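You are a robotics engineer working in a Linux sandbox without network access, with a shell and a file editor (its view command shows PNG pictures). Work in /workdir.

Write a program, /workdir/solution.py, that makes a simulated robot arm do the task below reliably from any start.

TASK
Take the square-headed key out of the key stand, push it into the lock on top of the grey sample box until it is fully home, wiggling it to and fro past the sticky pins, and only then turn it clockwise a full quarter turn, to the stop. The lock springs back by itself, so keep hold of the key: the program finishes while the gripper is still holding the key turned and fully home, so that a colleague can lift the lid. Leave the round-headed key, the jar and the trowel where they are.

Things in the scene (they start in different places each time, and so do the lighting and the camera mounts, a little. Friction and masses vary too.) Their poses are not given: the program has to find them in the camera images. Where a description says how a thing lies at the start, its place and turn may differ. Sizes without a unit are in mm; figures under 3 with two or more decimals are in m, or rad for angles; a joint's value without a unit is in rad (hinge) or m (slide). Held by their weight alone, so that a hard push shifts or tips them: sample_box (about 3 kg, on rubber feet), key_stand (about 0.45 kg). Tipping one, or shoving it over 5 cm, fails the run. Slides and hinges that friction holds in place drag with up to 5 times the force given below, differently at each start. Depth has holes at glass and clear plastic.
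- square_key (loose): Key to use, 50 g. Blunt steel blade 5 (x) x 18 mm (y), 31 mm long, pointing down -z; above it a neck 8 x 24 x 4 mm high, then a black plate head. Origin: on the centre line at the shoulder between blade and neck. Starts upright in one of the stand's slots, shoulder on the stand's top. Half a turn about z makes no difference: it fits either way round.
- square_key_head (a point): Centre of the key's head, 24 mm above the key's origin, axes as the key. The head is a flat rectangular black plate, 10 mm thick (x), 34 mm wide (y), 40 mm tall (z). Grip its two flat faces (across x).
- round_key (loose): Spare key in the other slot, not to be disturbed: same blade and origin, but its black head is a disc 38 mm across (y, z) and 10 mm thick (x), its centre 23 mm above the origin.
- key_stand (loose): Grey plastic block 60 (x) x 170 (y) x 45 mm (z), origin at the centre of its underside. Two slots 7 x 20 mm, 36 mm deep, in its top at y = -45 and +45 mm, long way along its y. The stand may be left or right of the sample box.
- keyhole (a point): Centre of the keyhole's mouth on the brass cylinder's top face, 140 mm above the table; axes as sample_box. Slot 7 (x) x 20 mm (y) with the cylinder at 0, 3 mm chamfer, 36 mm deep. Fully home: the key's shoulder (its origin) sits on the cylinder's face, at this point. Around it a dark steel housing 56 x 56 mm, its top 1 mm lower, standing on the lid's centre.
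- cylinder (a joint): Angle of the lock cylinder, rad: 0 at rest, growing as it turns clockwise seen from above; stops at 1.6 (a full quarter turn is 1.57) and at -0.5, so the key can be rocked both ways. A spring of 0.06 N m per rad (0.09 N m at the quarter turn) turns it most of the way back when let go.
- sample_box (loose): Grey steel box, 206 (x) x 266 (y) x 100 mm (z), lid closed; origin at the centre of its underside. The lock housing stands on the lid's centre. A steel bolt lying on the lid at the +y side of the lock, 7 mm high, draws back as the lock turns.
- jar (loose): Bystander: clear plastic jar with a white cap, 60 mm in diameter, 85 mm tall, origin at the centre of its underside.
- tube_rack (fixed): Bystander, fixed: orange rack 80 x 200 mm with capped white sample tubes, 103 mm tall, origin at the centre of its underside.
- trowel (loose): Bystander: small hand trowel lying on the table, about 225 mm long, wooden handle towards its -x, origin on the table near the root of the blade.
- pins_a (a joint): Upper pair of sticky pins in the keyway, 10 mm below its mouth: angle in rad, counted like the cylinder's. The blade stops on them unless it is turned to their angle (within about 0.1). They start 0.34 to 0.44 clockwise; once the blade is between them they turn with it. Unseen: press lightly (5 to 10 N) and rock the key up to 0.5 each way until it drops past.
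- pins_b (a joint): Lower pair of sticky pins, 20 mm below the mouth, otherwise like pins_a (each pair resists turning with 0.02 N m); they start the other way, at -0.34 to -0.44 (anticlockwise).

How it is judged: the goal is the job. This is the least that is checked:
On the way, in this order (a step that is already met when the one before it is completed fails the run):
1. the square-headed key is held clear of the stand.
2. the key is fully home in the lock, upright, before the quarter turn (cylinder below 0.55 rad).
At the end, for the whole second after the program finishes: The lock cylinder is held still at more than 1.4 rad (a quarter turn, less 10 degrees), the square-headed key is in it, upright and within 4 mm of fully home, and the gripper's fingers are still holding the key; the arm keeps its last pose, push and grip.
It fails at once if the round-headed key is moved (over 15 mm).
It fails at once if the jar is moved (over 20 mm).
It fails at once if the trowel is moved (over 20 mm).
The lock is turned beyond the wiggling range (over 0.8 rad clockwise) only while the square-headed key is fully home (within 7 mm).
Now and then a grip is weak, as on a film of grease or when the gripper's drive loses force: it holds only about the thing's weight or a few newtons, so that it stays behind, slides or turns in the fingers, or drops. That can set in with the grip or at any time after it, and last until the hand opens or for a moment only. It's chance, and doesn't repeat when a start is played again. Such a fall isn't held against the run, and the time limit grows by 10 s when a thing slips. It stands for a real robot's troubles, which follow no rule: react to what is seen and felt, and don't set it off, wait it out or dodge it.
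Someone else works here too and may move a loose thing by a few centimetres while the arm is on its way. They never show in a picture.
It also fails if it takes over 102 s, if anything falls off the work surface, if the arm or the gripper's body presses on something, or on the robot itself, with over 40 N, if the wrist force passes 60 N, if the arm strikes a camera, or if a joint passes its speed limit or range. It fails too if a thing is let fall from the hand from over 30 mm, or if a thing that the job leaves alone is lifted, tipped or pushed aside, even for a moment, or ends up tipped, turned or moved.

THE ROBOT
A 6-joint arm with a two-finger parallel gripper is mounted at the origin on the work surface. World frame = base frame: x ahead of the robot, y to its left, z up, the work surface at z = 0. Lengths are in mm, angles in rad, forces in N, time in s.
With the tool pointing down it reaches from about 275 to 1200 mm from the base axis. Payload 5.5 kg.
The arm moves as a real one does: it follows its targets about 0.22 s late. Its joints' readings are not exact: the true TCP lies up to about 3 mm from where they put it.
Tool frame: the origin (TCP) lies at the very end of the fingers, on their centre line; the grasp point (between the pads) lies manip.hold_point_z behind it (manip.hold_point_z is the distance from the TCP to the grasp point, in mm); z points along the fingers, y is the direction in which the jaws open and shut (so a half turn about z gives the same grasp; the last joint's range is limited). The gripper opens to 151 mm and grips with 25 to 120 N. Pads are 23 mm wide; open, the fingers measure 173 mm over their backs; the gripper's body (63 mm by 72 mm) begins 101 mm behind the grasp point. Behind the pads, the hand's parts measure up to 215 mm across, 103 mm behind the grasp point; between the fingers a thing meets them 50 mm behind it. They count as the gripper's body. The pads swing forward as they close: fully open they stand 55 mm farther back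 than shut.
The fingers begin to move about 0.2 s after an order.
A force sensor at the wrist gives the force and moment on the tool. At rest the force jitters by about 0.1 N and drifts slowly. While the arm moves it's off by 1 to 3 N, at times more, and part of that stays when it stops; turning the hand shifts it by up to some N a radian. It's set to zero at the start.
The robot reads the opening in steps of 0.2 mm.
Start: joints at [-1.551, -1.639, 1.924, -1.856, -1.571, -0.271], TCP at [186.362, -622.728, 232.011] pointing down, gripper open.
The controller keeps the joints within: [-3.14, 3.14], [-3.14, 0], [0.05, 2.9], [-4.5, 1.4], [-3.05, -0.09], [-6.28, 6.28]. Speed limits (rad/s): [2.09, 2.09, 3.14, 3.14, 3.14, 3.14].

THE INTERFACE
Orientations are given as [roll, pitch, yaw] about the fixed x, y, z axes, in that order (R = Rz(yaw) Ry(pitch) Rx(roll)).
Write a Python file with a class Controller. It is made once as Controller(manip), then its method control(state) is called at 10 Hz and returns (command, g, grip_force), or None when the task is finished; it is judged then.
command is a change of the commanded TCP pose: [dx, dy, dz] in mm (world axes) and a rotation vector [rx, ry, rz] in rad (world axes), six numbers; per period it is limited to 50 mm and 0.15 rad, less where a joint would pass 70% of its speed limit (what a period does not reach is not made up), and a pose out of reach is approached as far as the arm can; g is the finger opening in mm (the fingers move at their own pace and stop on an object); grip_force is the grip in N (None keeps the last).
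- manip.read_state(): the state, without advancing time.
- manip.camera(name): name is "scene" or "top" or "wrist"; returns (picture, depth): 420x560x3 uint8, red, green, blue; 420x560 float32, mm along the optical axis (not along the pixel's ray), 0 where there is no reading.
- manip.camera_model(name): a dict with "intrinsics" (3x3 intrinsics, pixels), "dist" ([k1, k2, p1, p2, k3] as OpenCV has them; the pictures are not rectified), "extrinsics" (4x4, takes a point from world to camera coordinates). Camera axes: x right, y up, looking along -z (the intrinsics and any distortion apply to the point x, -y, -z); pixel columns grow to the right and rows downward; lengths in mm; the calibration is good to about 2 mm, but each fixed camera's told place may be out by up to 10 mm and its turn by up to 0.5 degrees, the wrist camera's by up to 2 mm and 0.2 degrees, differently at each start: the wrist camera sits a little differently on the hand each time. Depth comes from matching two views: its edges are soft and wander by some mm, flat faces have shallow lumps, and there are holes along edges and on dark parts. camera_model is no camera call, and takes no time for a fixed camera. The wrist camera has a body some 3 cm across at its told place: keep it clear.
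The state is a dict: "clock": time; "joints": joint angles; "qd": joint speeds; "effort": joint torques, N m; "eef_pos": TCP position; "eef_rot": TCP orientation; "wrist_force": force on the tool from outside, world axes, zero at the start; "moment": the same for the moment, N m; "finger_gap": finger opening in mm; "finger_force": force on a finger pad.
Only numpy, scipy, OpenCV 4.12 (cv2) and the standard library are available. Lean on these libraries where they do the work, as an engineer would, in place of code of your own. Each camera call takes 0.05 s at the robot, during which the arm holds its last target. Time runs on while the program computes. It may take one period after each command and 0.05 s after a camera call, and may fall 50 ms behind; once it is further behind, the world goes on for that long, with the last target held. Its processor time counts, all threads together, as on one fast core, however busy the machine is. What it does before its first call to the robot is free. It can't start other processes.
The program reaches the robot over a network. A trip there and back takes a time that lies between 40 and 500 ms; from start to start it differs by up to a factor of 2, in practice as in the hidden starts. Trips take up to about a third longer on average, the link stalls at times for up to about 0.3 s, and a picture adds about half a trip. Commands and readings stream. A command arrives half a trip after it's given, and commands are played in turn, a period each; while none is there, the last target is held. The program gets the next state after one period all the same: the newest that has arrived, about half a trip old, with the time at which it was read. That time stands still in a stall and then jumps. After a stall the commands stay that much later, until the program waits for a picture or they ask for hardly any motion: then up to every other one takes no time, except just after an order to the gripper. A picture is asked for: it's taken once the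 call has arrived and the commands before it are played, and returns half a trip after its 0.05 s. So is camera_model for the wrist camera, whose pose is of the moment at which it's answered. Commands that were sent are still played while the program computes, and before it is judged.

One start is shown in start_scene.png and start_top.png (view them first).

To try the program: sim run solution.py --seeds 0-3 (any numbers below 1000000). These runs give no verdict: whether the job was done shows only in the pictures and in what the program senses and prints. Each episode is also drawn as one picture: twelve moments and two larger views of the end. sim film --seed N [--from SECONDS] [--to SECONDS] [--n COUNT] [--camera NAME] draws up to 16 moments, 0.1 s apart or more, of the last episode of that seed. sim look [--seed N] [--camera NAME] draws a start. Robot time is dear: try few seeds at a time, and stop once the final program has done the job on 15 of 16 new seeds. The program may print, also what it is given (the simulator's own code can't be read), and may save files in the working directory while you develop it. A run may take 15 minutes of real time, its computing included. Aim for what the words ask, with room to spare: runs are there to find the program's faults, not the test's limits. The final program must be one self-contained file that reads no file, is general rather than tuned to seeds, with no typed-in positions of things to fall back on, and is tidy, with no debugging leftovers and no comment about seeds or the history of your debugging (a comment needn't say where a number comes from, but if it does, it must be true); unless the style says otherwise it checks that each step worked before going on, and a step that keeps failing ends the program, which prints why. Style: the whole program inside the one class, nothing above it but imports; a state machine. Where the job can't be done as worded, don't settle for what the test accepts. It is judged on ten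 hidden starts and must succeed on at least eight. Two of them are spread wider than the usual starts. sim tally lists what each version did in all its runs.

View /workdir/start_scene.png

View /workdir/start_top.png

```bash
cd /workdir; ls -la; sim --help; sim run --help; sim look --help; sim film --help; nproc; python3 -c "import cv2,scipy,numpy;print(cv2.__version__,scipy.__version__,numpy.__version__)"
```

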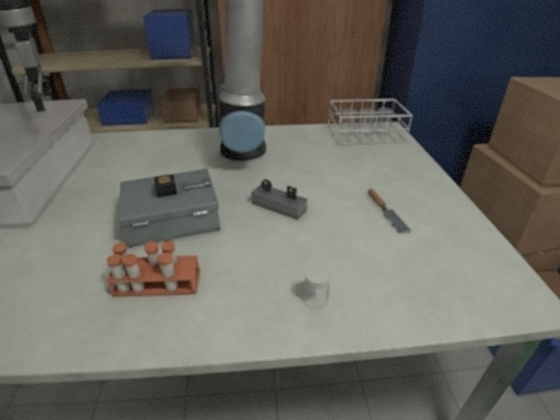

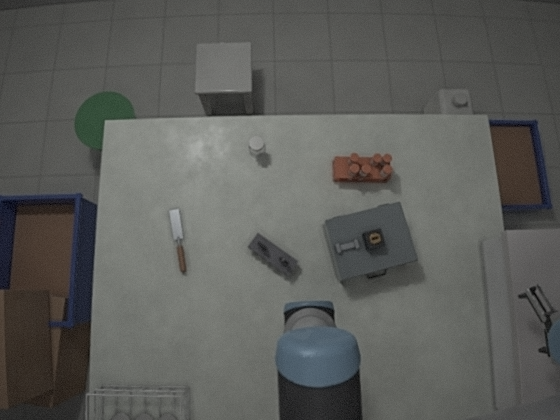

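```text
total 608
drwxr-xr-x  3 agent agent   4096 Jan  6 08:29 .
drwxr-xr-x 23 root  root    4096 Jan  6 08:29 ..
drwxr-xr-x  2 agent agent   4096 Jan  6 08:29 pics
-rw-r--r--  1 agent agent 303446 Jan  1  1970 start_scene.png
-rw-r--r--  1 agent agent 303030 Jan  1  1970 start_top.png
usage: sim [-h] {run,look,film,tally} ...

positional arguments:
  {run,look,film,tally}

options:
  -h, --help            show this help message and exit
usage: sim run [-h] [--seeds SEEDS] [--film] program

positional arguments:
  program

options:
  -h, --help     show this help message and exit
  --seeds SEEDS
  --film
usage: sim look [-h] [--seed SEED] [--camera CAMERA]

options:
  -h, --help       show this help message and exit
  --seed SEED
  --camera CAMERA
usage: sim film [-h] [--seed SEED] [--from START] [--to STOP] [--n N]
                [--camera CAMERA]

options:
  -h, --help       show this help message and exit
  --seed SEED
  --from START
  --to STOP
  --n N
  --camera CAMERA
4
4.12.0 1.16.1 2.3.5
```

```bash
cd /workdir; mkdir -p dev; cat > dev/probe.py <<'E'
import numpy as np, pickle, time, os
class Controller:
    def __init__(s, manip):
        s.m=manip; s.n=0
        print([a for a in dir(manip) if not a.startswith('_')], manip.hold_point_z)
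    def control(s, st):
        d={'st':st}
        print(st)
        for c in ('scene','top','wrist'):
            d[c]=(s.m.camera(c), s.m.camera_model(c))
            print(c,d[c][1], s.m.read_state()['clock'])
        pickle.dump(d,open('/workdir/dev/p_%d.pkl'%(time.time()*10),'wb'))
        return None
E
sim run dev/probe.py --seeds 0; ls dev pics; sim look --seed 1 --camera top;sim look --seed 1 --camera wrist
```

```text
seed 0: ran (3.17 s)
  peaks (forces smoothed over 0.04 s; joint_speed as a share of its limit): {'wrist_N': 0.03, 'joint_speed': 0.0}
  printed:
    ['Unreachable', 'camera', 'camera_model', 'hold_point_z', 'read_state'] 18.0
    {'clock': 0.0, 'joints': array([-1.55100724, -1.63870383,  1.92421371, -1.85629742, -1.57080098,
           -0.27101867]), 'qd': array([ 6.51773339e-04,  1.03471638e-04, -1.15998314e-03,  2.14708516e-05,
           -8.33308563e-04, -2.56933962e-04]), 'effort': array([ 4.72503840e-03, -3.99885297e+01, -4.72238749e+01, -4.54393912e+00,
           -1.30122568e-02,  2.93523444e-03]), 'eef_pos': array([ 186.35689268, -622.72038186,  232.00380091]), 'eef_rot': array([ 3.14159053e+00,  9.71861848e-06, -1.27998857e+00]), 'wrist_force': array([0., 0., 0.]), 'moment': array([-6.73817462e-05, -9.48082696e-04,  5.73505083e-04]), 'finger_force': 0.0, 'finger_gap': 150.72}
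    scene {'intrinsics': array([[364.14401287,   0.        , 281.2390007 ],
           [  0.        , 364.14401287, 210.09547146],
           [  0.        ,   0.        ,   1.        ]]), 'dist': array([-0.06640273,  0.        ,  0.        ,  0.        ,  0.        ]), 'extrinsics': array([[ 8.45938810e-02,  9.96380193e-01,  8.38968853e-03,
            -1.43518657e+02],
           [-5.78688408e-01,  4.22735185e-02,  8.14452378e-01,
             2.30557835e+02],
           [ 8.11149556e-01, -7.37527030e-02,  5.80169748e-01,
            -1.48390275e+03],
           [ 0.00000000e+00,  0.00000000e+00,  0.00000000e+00,
             1.00000000e+00]])} 0.3417
    top {'intrinsics': array([[386.25832406,   0.        , 273.05674678],
           [  0.        , 386.25832406, 209.24689334],
           [  0.        ,   0.        ,   1.        ]]), 'dist': array([-0.10134879,  0.        ,  0.        ,  0.        ,  0.        ]), 'extrinsics': array([[-2.68387149e-02, -9.99636587e-01, -2.52543367e-03,
             9.59924022e+01],
           [ 9.78872897e-01, -2.67933497e-02,  2.02706606e-01,
            -5.75000453e+02],
           [-2.02700605e-01,  2.96830623e-03,  9.79236261e-01,
            -1.26411662e+03],
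           [ 0.00000000e+00,  0.00000000e+00,  0.00000000e+00,
             1.00000000e+00]])} 0.8833
    wrist {'intrinsics': array([[406.3867488 ,   0.        , 274.77862851],
           [  0.        , 406.3867488 , 217.80491656],
           [  0.        ,   0.        ,   1.        ]]), 'dist': array([0.02521701, 0.        , 0.        , 0.        , 0.        ]), 'extrinsics': array([[-9.57935175e-01, -2.86984403e-01,  3.91701841e-04,
             5.04848690e+00],
           [ 2.71351753e-01, -9.06197056e-01, -3.24307142e-01,
            -5.48178822e+02],
           [ 9.34260506e-02, -3.10558930e-01,  9.45951756e-01,
            -6.69910223e+02],
           [ 0.00000000e+00,  0.00000000e+00,  0.00000000e+00,
             1.00000000e+00]])} 1.7167
1 run
dev:
p_17992244829.pkl
probe.py

pics:
picture: /workdir/pics/look_1.png
picture: /workdir/pics/look_2.png
```

View /workdir/pics/look_1.png

View /workdir/pics/look_2.png

```bash
cd /workdir; cat > dev/a.py <<'E'
import pickle,glob,numpy as np,cv2
from scipy.spatial.transform import Rotation as R
np.set_printoptions(precision=3,suppress=True)
d=pickle.load(open(glob.glob('dev/p_*.pkl')[0],'rb'))
st=d['st'];T=np.eye(4);T[:3,:3]=R.from_euler('xyz',st['eef_rot']).as_matrix();T[:3,3]=st['eef_pos']
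out=[]
for c in('scene','top','wrist'):
    (im,z),m=d[c];C=np.linalg.inv(m['extrinsics']);print(c,C)
    if c=='wrist':print(np.linalg.inv(T)@C)
    u,v=np.meshgrid(np.arange(560),np.arange(420))
    n=cv2.undistortPoints(np.stack([u,v],-1).reshape(-1,1,2).astype(float),m['intrinsics'],m['dist']).reshape(420,560,2)
    P=np.stack([n[...,0]*z,-n[...,1]*z,-z],-1)@C[:3,:3].T+C[:3,3]
    h=cv2.applyColorMap(np.clip((P[...,2]+20)*255/180,0,255).astype('u1'),cv2.COLORMAP_TURBO);h[z==0]=0
    out.append(np.hstack([im[...,::-1],h]))
cv2.imwrite('dev/o.png',cv2.resize(np.vstack(out),None,fx=1.4,fy=1.4))
E
python3 dev/a.py; for s in 2 3 4 5 6 7 8 9 10; do sim look --seed $s --camera top; done
```

View /workdir/dev/o.png

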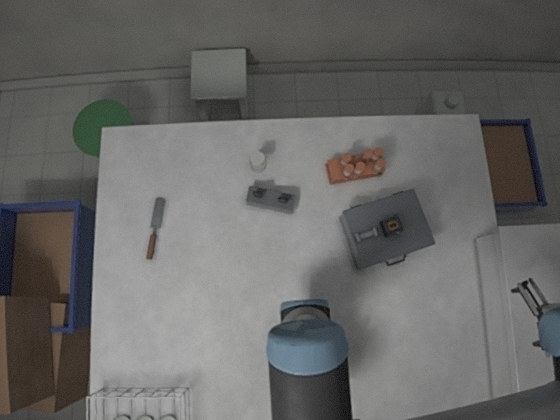

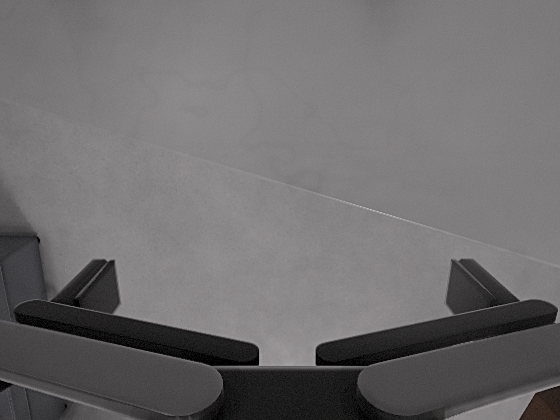

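```text
scene [[   0.085   -0.579    0.811 1349.229]
 [   0.996    0.042   -0.074   23.811]
 [   0.008    0.814    0.58   674.341]
 [   0.       0.       0.       1.   ]]
top [[  -0.027    0.979   -0.203  309.191]
 [  -1.      -0.027    0.003   84.304]
 [  -0.003    0.203    0.979 1354.668]
 [   0.       0.       0.       1.   ]]
wrist [[  -0.958    0.271    0.093  216.172]
 [  -0.287   -0.906   -0.311 -703.356]
 [   0.      -0.324    0.946  455.922]
 [   0.       0.       0.       1.   ]]
[[   0.       0.946    0.324   85.796]
 [   1.      -0.      -0.      -5.443]
 [  -0.       0.324   -0.946 -223.92 ]
 [   0.       0.       0.       1.   ]]
picture: /workdir/pics/look_3.png
picture: /workdir/pics/look_4.png
picture: /workdir/pics/look_5.png
picture: /workdir/pics/look_6.png
picture: /workdir/pics/look_7.png
picture: /workdir/pics/look_8.png
picture: /workdir/pics/look_9.png
picture: /workdir/pics/look_10.png
picture: /workdir/pics/look_11.png
```

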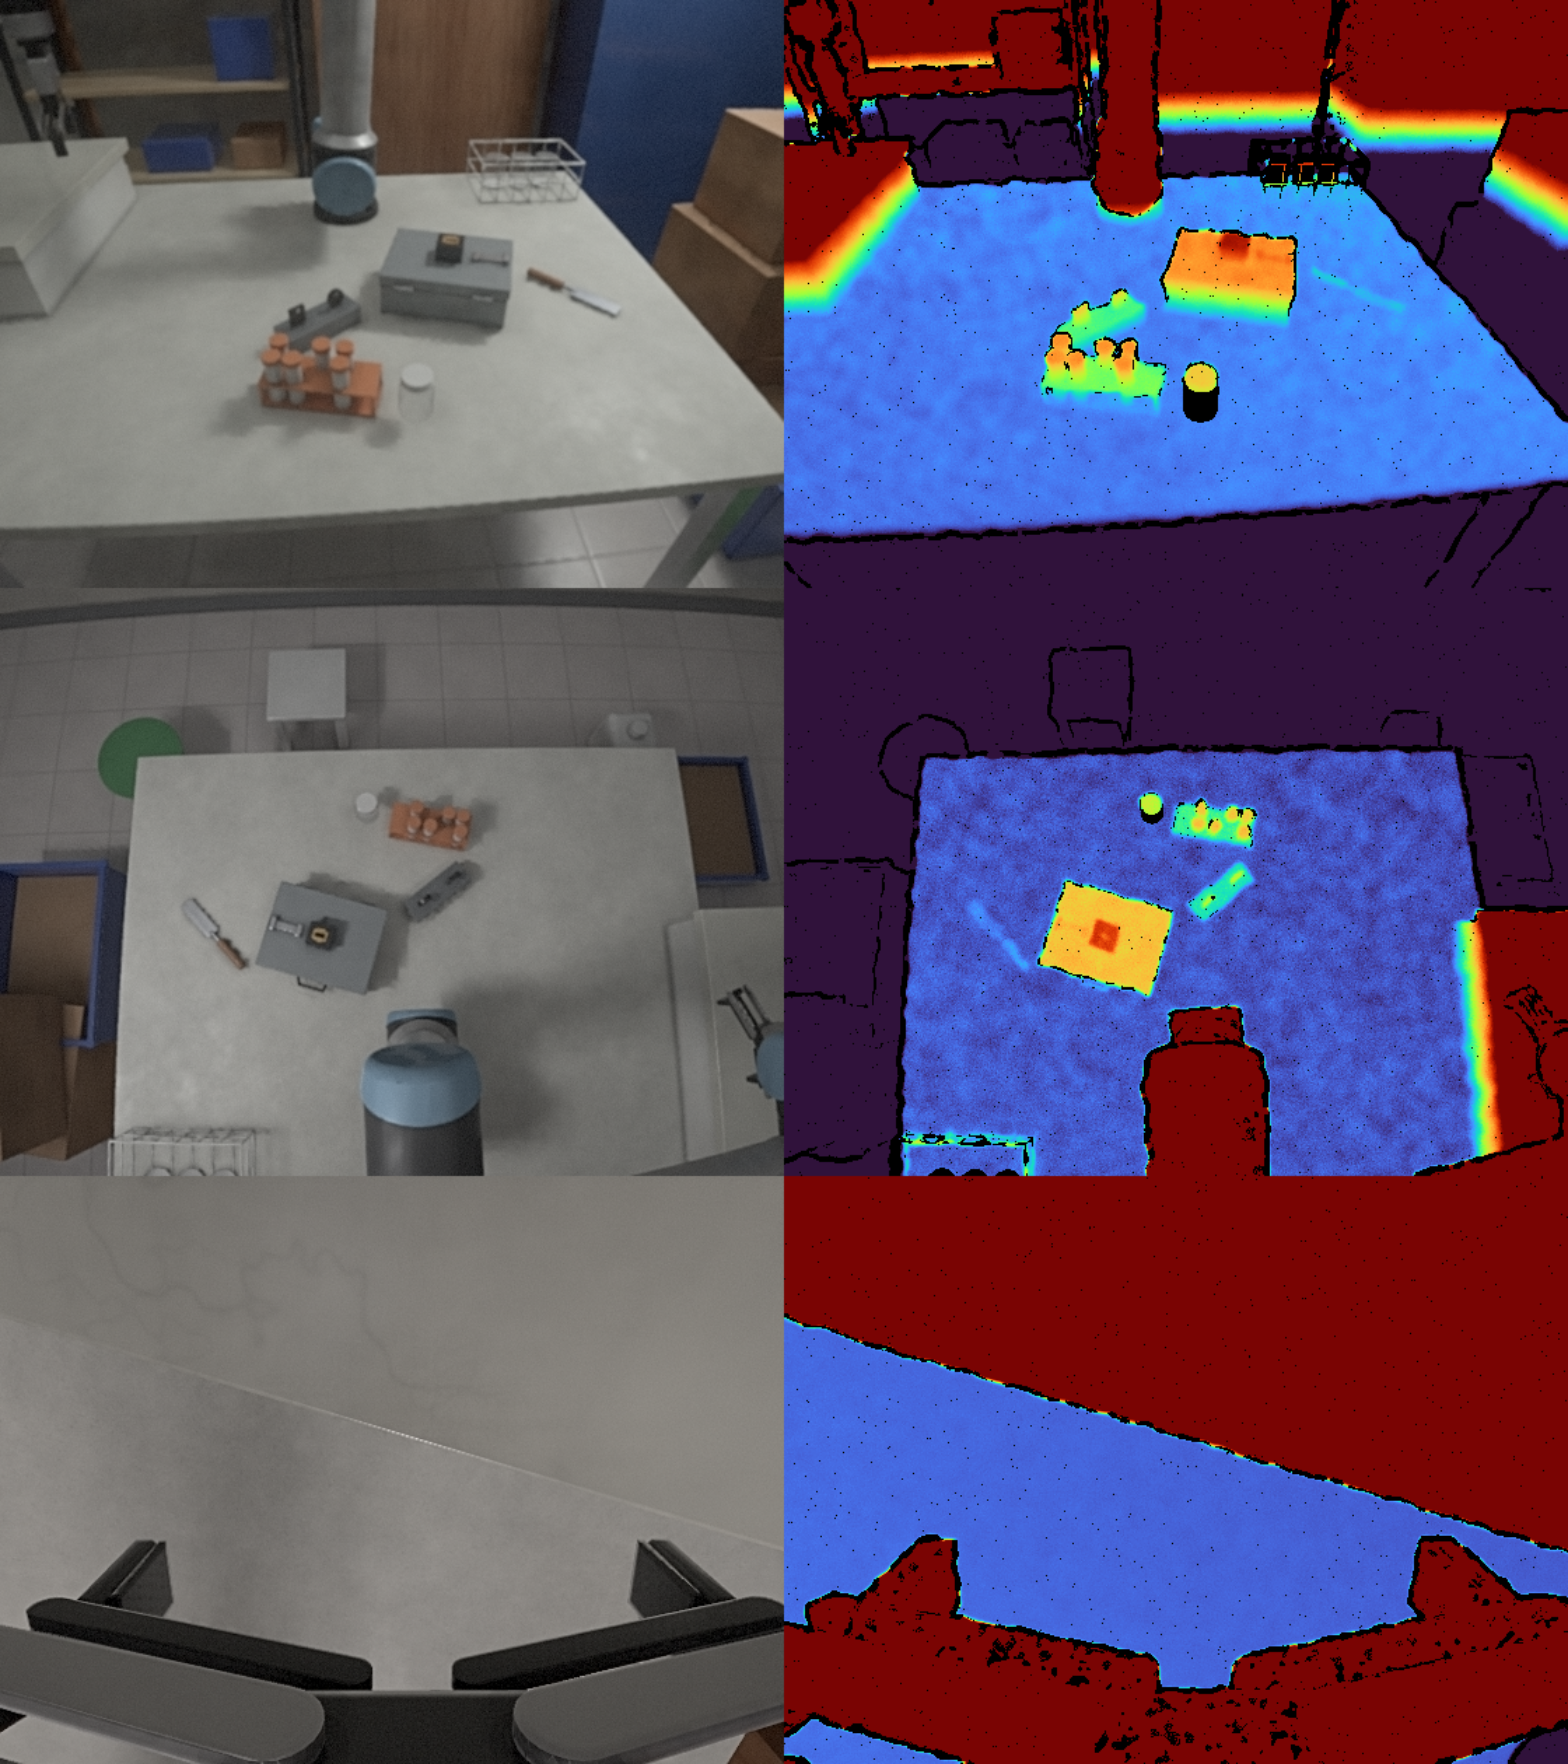

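```bash
cd /workdir; python3 -c "
import cv2,numpy as np
I=[cv2.imread('pics/look_%d.png'%i) for i in range(3,12)]
cv2.imwrite('dev/o.png',np.vstack([np.hstack(I[i:i+3]) for i in (0,3,6)]))"
```

View /workdir/dev/o.png

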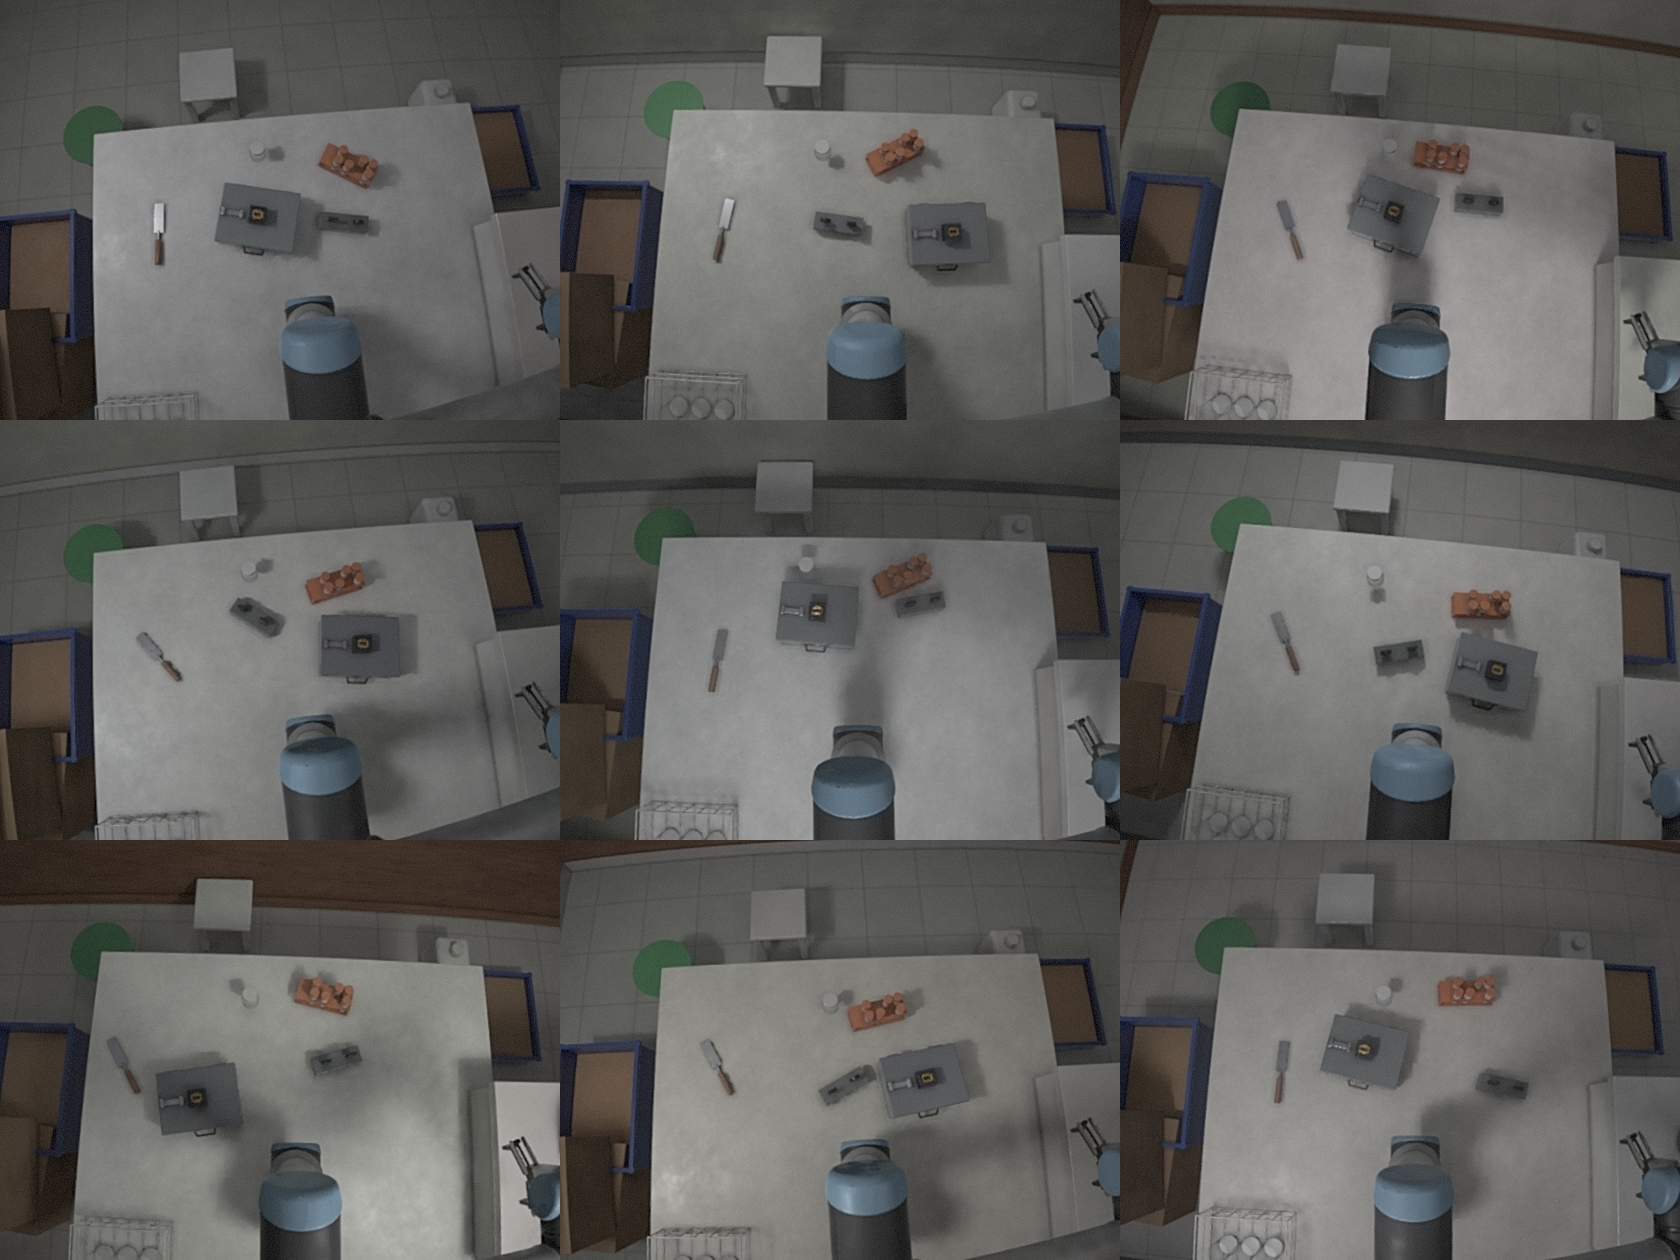

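```bash
cd /workdir; cat > dev/probe2.py <<'E'
import numpy as np, pickle, time, cv2
from scipy.spatial.transform import Rotation as Rot
class Controller:
    def __init__(s, manip):
        s.m=manip; s.gen=s.run(); s.log=[]; s.pics=[]; s.g=151
    def control(s, st):
        s.st=st; s.log.append(st)
        c=next(s.gen,None)
        if c is None:
            pickle.dump((s.pics,s.log),open('/workdir/dev/q_%d.pkl'%(time.time()*10),'wb')); return None
        return c,s.g,None
    def shot(s,c):
        im,z=s.m.camera(c); m=s.m.camera_model(c); s.pics.append((c,im,z,m,s.m.read_state()))
        C=np.linalg.inv(m['extrinsics'])
        u,v=np.meshgrid(np.arange(560),np.arange(420))
        n=cv2.undistortPoints(np.stack([u,v],-1).reshape(-1,1,2).astype(float),m['intrinsics'],m['dist']).reshape(420,560,2)
        P=np.stack([n[...,0]*z,-n[...,1]*z,-z],-1)@C[:3,:3].T+C[:3,3]
        return im[z>0],P[z>0]
    def find(s,col,P,h,size):
        c=5.;x0,y0=200,-600
        ij=((P[:,:2]-[x0,y0])/c).astype(int);ok=(ij>=0).all(1)&(ij[:,0]<180)&(ij[:,1]<260)
        col=col[ok].astype(float);z=P[ok,2];ij=ij[ok]
        grey=col[:,0]<1.3*col[:,2]+5
        v=np.where((abs(z-h)<12)&grey,1.,np.where(z<h-12,-1.,np.where(grey&(z<h+55),0,-1.)))
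        k=ij[:,0]*260+ij[:,1]
        G=(np.bincount(k,v,180*260)/np.maximum(1,np.bincount(k,None,180*260))).reshape(180,260).astype('f4')
        best=(-1e9,)
        r=np.arange(-38,39)*c;X,Y=np.meshgrid(r,r,indexing='ij')
        for a in np.arange(-np.pi/2,np.pi/2,np.pi/60):
            d=np.maximum(abs(X*np.cos(a)+Y*np.sin(a))-size[0]/2,abs(-X*np.sin(a)+Y*np.cos(a))-size[1]/2)
            K=(d<0)/(d<0).sum()-.5*((d>0)&(d<20))/((d>0)&(d<20)).sum()
            S=cv2.filter2D(G,-1,K.astype('f4'),borderType=cv2.BORDER_CONSTANT)
            i,j=np.unravel_index(S.argmax(),S.shape)
            if S[i,j]>best[0]:best=(S[i,j],x0+(i+.5)*c,y0+(j+.5)*c,a)
        print(best);return best[1:]
    def move(s,p,yaw,v=400):
        p=np.array(p,float);d=p-s.p;dy=yaw-s.yaw
        n=int(max(3,np.linalg.norm(d)/v*15,abs(dy)*12))+1
        f=np.diff((1-np.cos(np.linspace(0,np.pi,n+1)))/2)
        for k in f: yield np.r_[d*k,0,0,dy*k]
        s.p=p;s.yaw=yaw
    def wait(s,n):
        for _ in range(n):yield np.zeros(6)
    def run(s):
        s.p=s.st['eef_pos'].copy();s.yaw=s.st['eef_rot'][2]
        col,P=s.shot('top');s.shot('scene')
        b=s.find(col,P,100,(206,266));k=s.find(col,P,45,(60,170))
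        yield from s.move(s.p+[0,0,70],s.yaw)
        s.g=40
        def V(p,yaw):
            yield from s.move(p,yaw);yield from s.wait(5);s.shot('wrist');print(s.p,s.yaw,s.m.read_state()['eef_pos'],s.m.read_state()['clock'])
        yield from s.move([k[0],k[1],260],k[2])
        ex=np.array([np.cos(k[2]),np.sin(k[2]),0]);ey=np.array([-ex[1],ex[0],0])
        yield from V([k[0],k[1],170],k[2])
        yield from V([k[0],k[1],170],k[2]-np.pi/2)
        yield from V(np.array([k[0],k[1],120])+45*ey,k[2]-np.pi/2)
        yield from V(np.array([k[0],k[1],120])-45*ey,k[2]-np.pi/2)
        yield from s.move(s.p*[1,1,0]+[0,0,220],s.yaw)
        s.g=10
        yield from V([b[0],b[1],220],b[2]-np.pi/2)
        yield from V([b[0],b[1],180],b[2]-np.pi/2)
E
sim run dev/probe2.py --seeds 0,6; cat > dev/b.py <<'E'
import pickle,glob,numpy as np,cv2,sys
def cloud(z,m):
    C=np.linalg.inv(m['extrinsics'])
    u,v=np.meshgrid(np.arange(560),np.arange(420))
    n=cv2.undistortPoints(np.stack([u,v],-1).reshape(-1,1,2).astype(float),m['intrinsics'],m['dist']).reshape(420,560,2)
    return np.stack([n[...,0]*z,-n[...,1]*z,-z],-1)@C[:3,:3].T+C[:3,3]
for q,f in enumerate(sorted(glob.glob('dev/q_*.pkl'))):
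    pics,log=pickle.load(open(f,'rb'));out=[]
    for c,im,z,m,st in pics[2:]:
        P=cloud(z,m)
        h=cv2.applyColorMap(np.clip((P[...,2]+20)*255/180,0,255).astype('u1'),cv2.COLORMAP_TURBO);h[z==0]=0
        out.append(np.hstack([im[...,::-1],h]))
    cv2.imwrite('dev/o%d.png'%q,np.vstack([np.hstack(out[i:i+2]) for i in (0,2,4)]))
E
python3 dev/b.py
```

```text
seed 0: ran (18.96 s, 0.36 s of it while the program computed)
  peaks (forces smoothed over 0.04 s; joint_speed as a share of its limit): {'wrist_N': 2.27, 'joint_speed': 0.53}
  printed:
    (np.float32(1.1440449), np.float64(447.5), np.float64(222.5), np.float64(-0.2617993877991476))
    (np.float32(1.0299393), np.float64(557.5), np.float64(-57.5), np.float64(0.6283185307179617))
    [557.5 -57.5 170. ] 0.6283185307179617 [557.5104032  -57.51348743 170.0329733 ] 5.9833
    [557.5 -57.5 170. ] -0.9424777960769348 [557.51345248 -57.50544914 170.00806902] 9.225
    [531.04966365 -21.09423525 120.        ] -0.9424777960769348 [531.05490565 -21.11199154 120.01156129] 10.9917
    [583.95033635 -93.90576475 120.        ] -0.9424777960769348 [583.94546449 -93.89645517 120.0019372 ] 12.725
    [447.5 222.5 220. ] -1.8325957145940441 [447.51115917 222.48304732 220.00498223] 15.75
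    [447.5 222.5 180. ] -1.8325957145940441 [447.51002362 222.50042543 180.01547377] 17.5167
seed 6: ran (20.39 s, 0.3 s of it while the program computed)
  peaks (forces smoothed over 0.04 s; joint_speed as a share of its limit): {'wrist_N': 2.54, 'joint_speed': 0.4}
  printed:
    (np.float32(1.1004773), np.float64(622.5), np.float64(132.5), np.float64(-0.05235987755982774))
    (np.float32(1.0069106), np.float64(682.5), np.float64(-237.5), np.float64(0.20943951023932206))
    [ 682.5 -237.5  170. ] 0.20943951023932206 [ 682.5049771  -237.49845522  170.00137231] 6.025
    [ 682.5 -237.5  170. ] -1.3613568165555745 [ 682.50363405 -237.5102162   169.99691104] 9.475
    [ 673.14397391 -193.48335797  120.        ] -1.3613568165555745 [ 673.15099096 -193.48662951  119.99630116] 11.3917
    [ 691.85602609 -281.51664203  120.        ] -1.3613568165555745 [ 691.86330142 -281.50683054  119.99855298] 13.3833
    [622.5 132.5 220. ] -1.6231562043547243 [622.51361393 132.49929756 219.99411692] 16.9667
    [622.5 132.5 180. ] -1.6231562043547243 [622.51814304 132.51040173 180.00186379] 18.8917
seed 0 drawn, picture: /workdir/pics/film_3_0.png
seed 6 drawn, picture: /workdir/pics/film_3_6.png
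2 run
```

View /workdir/dev/o0.png

View /workdir/dev/o1.png

View /workdir/pics/film_3_6.png

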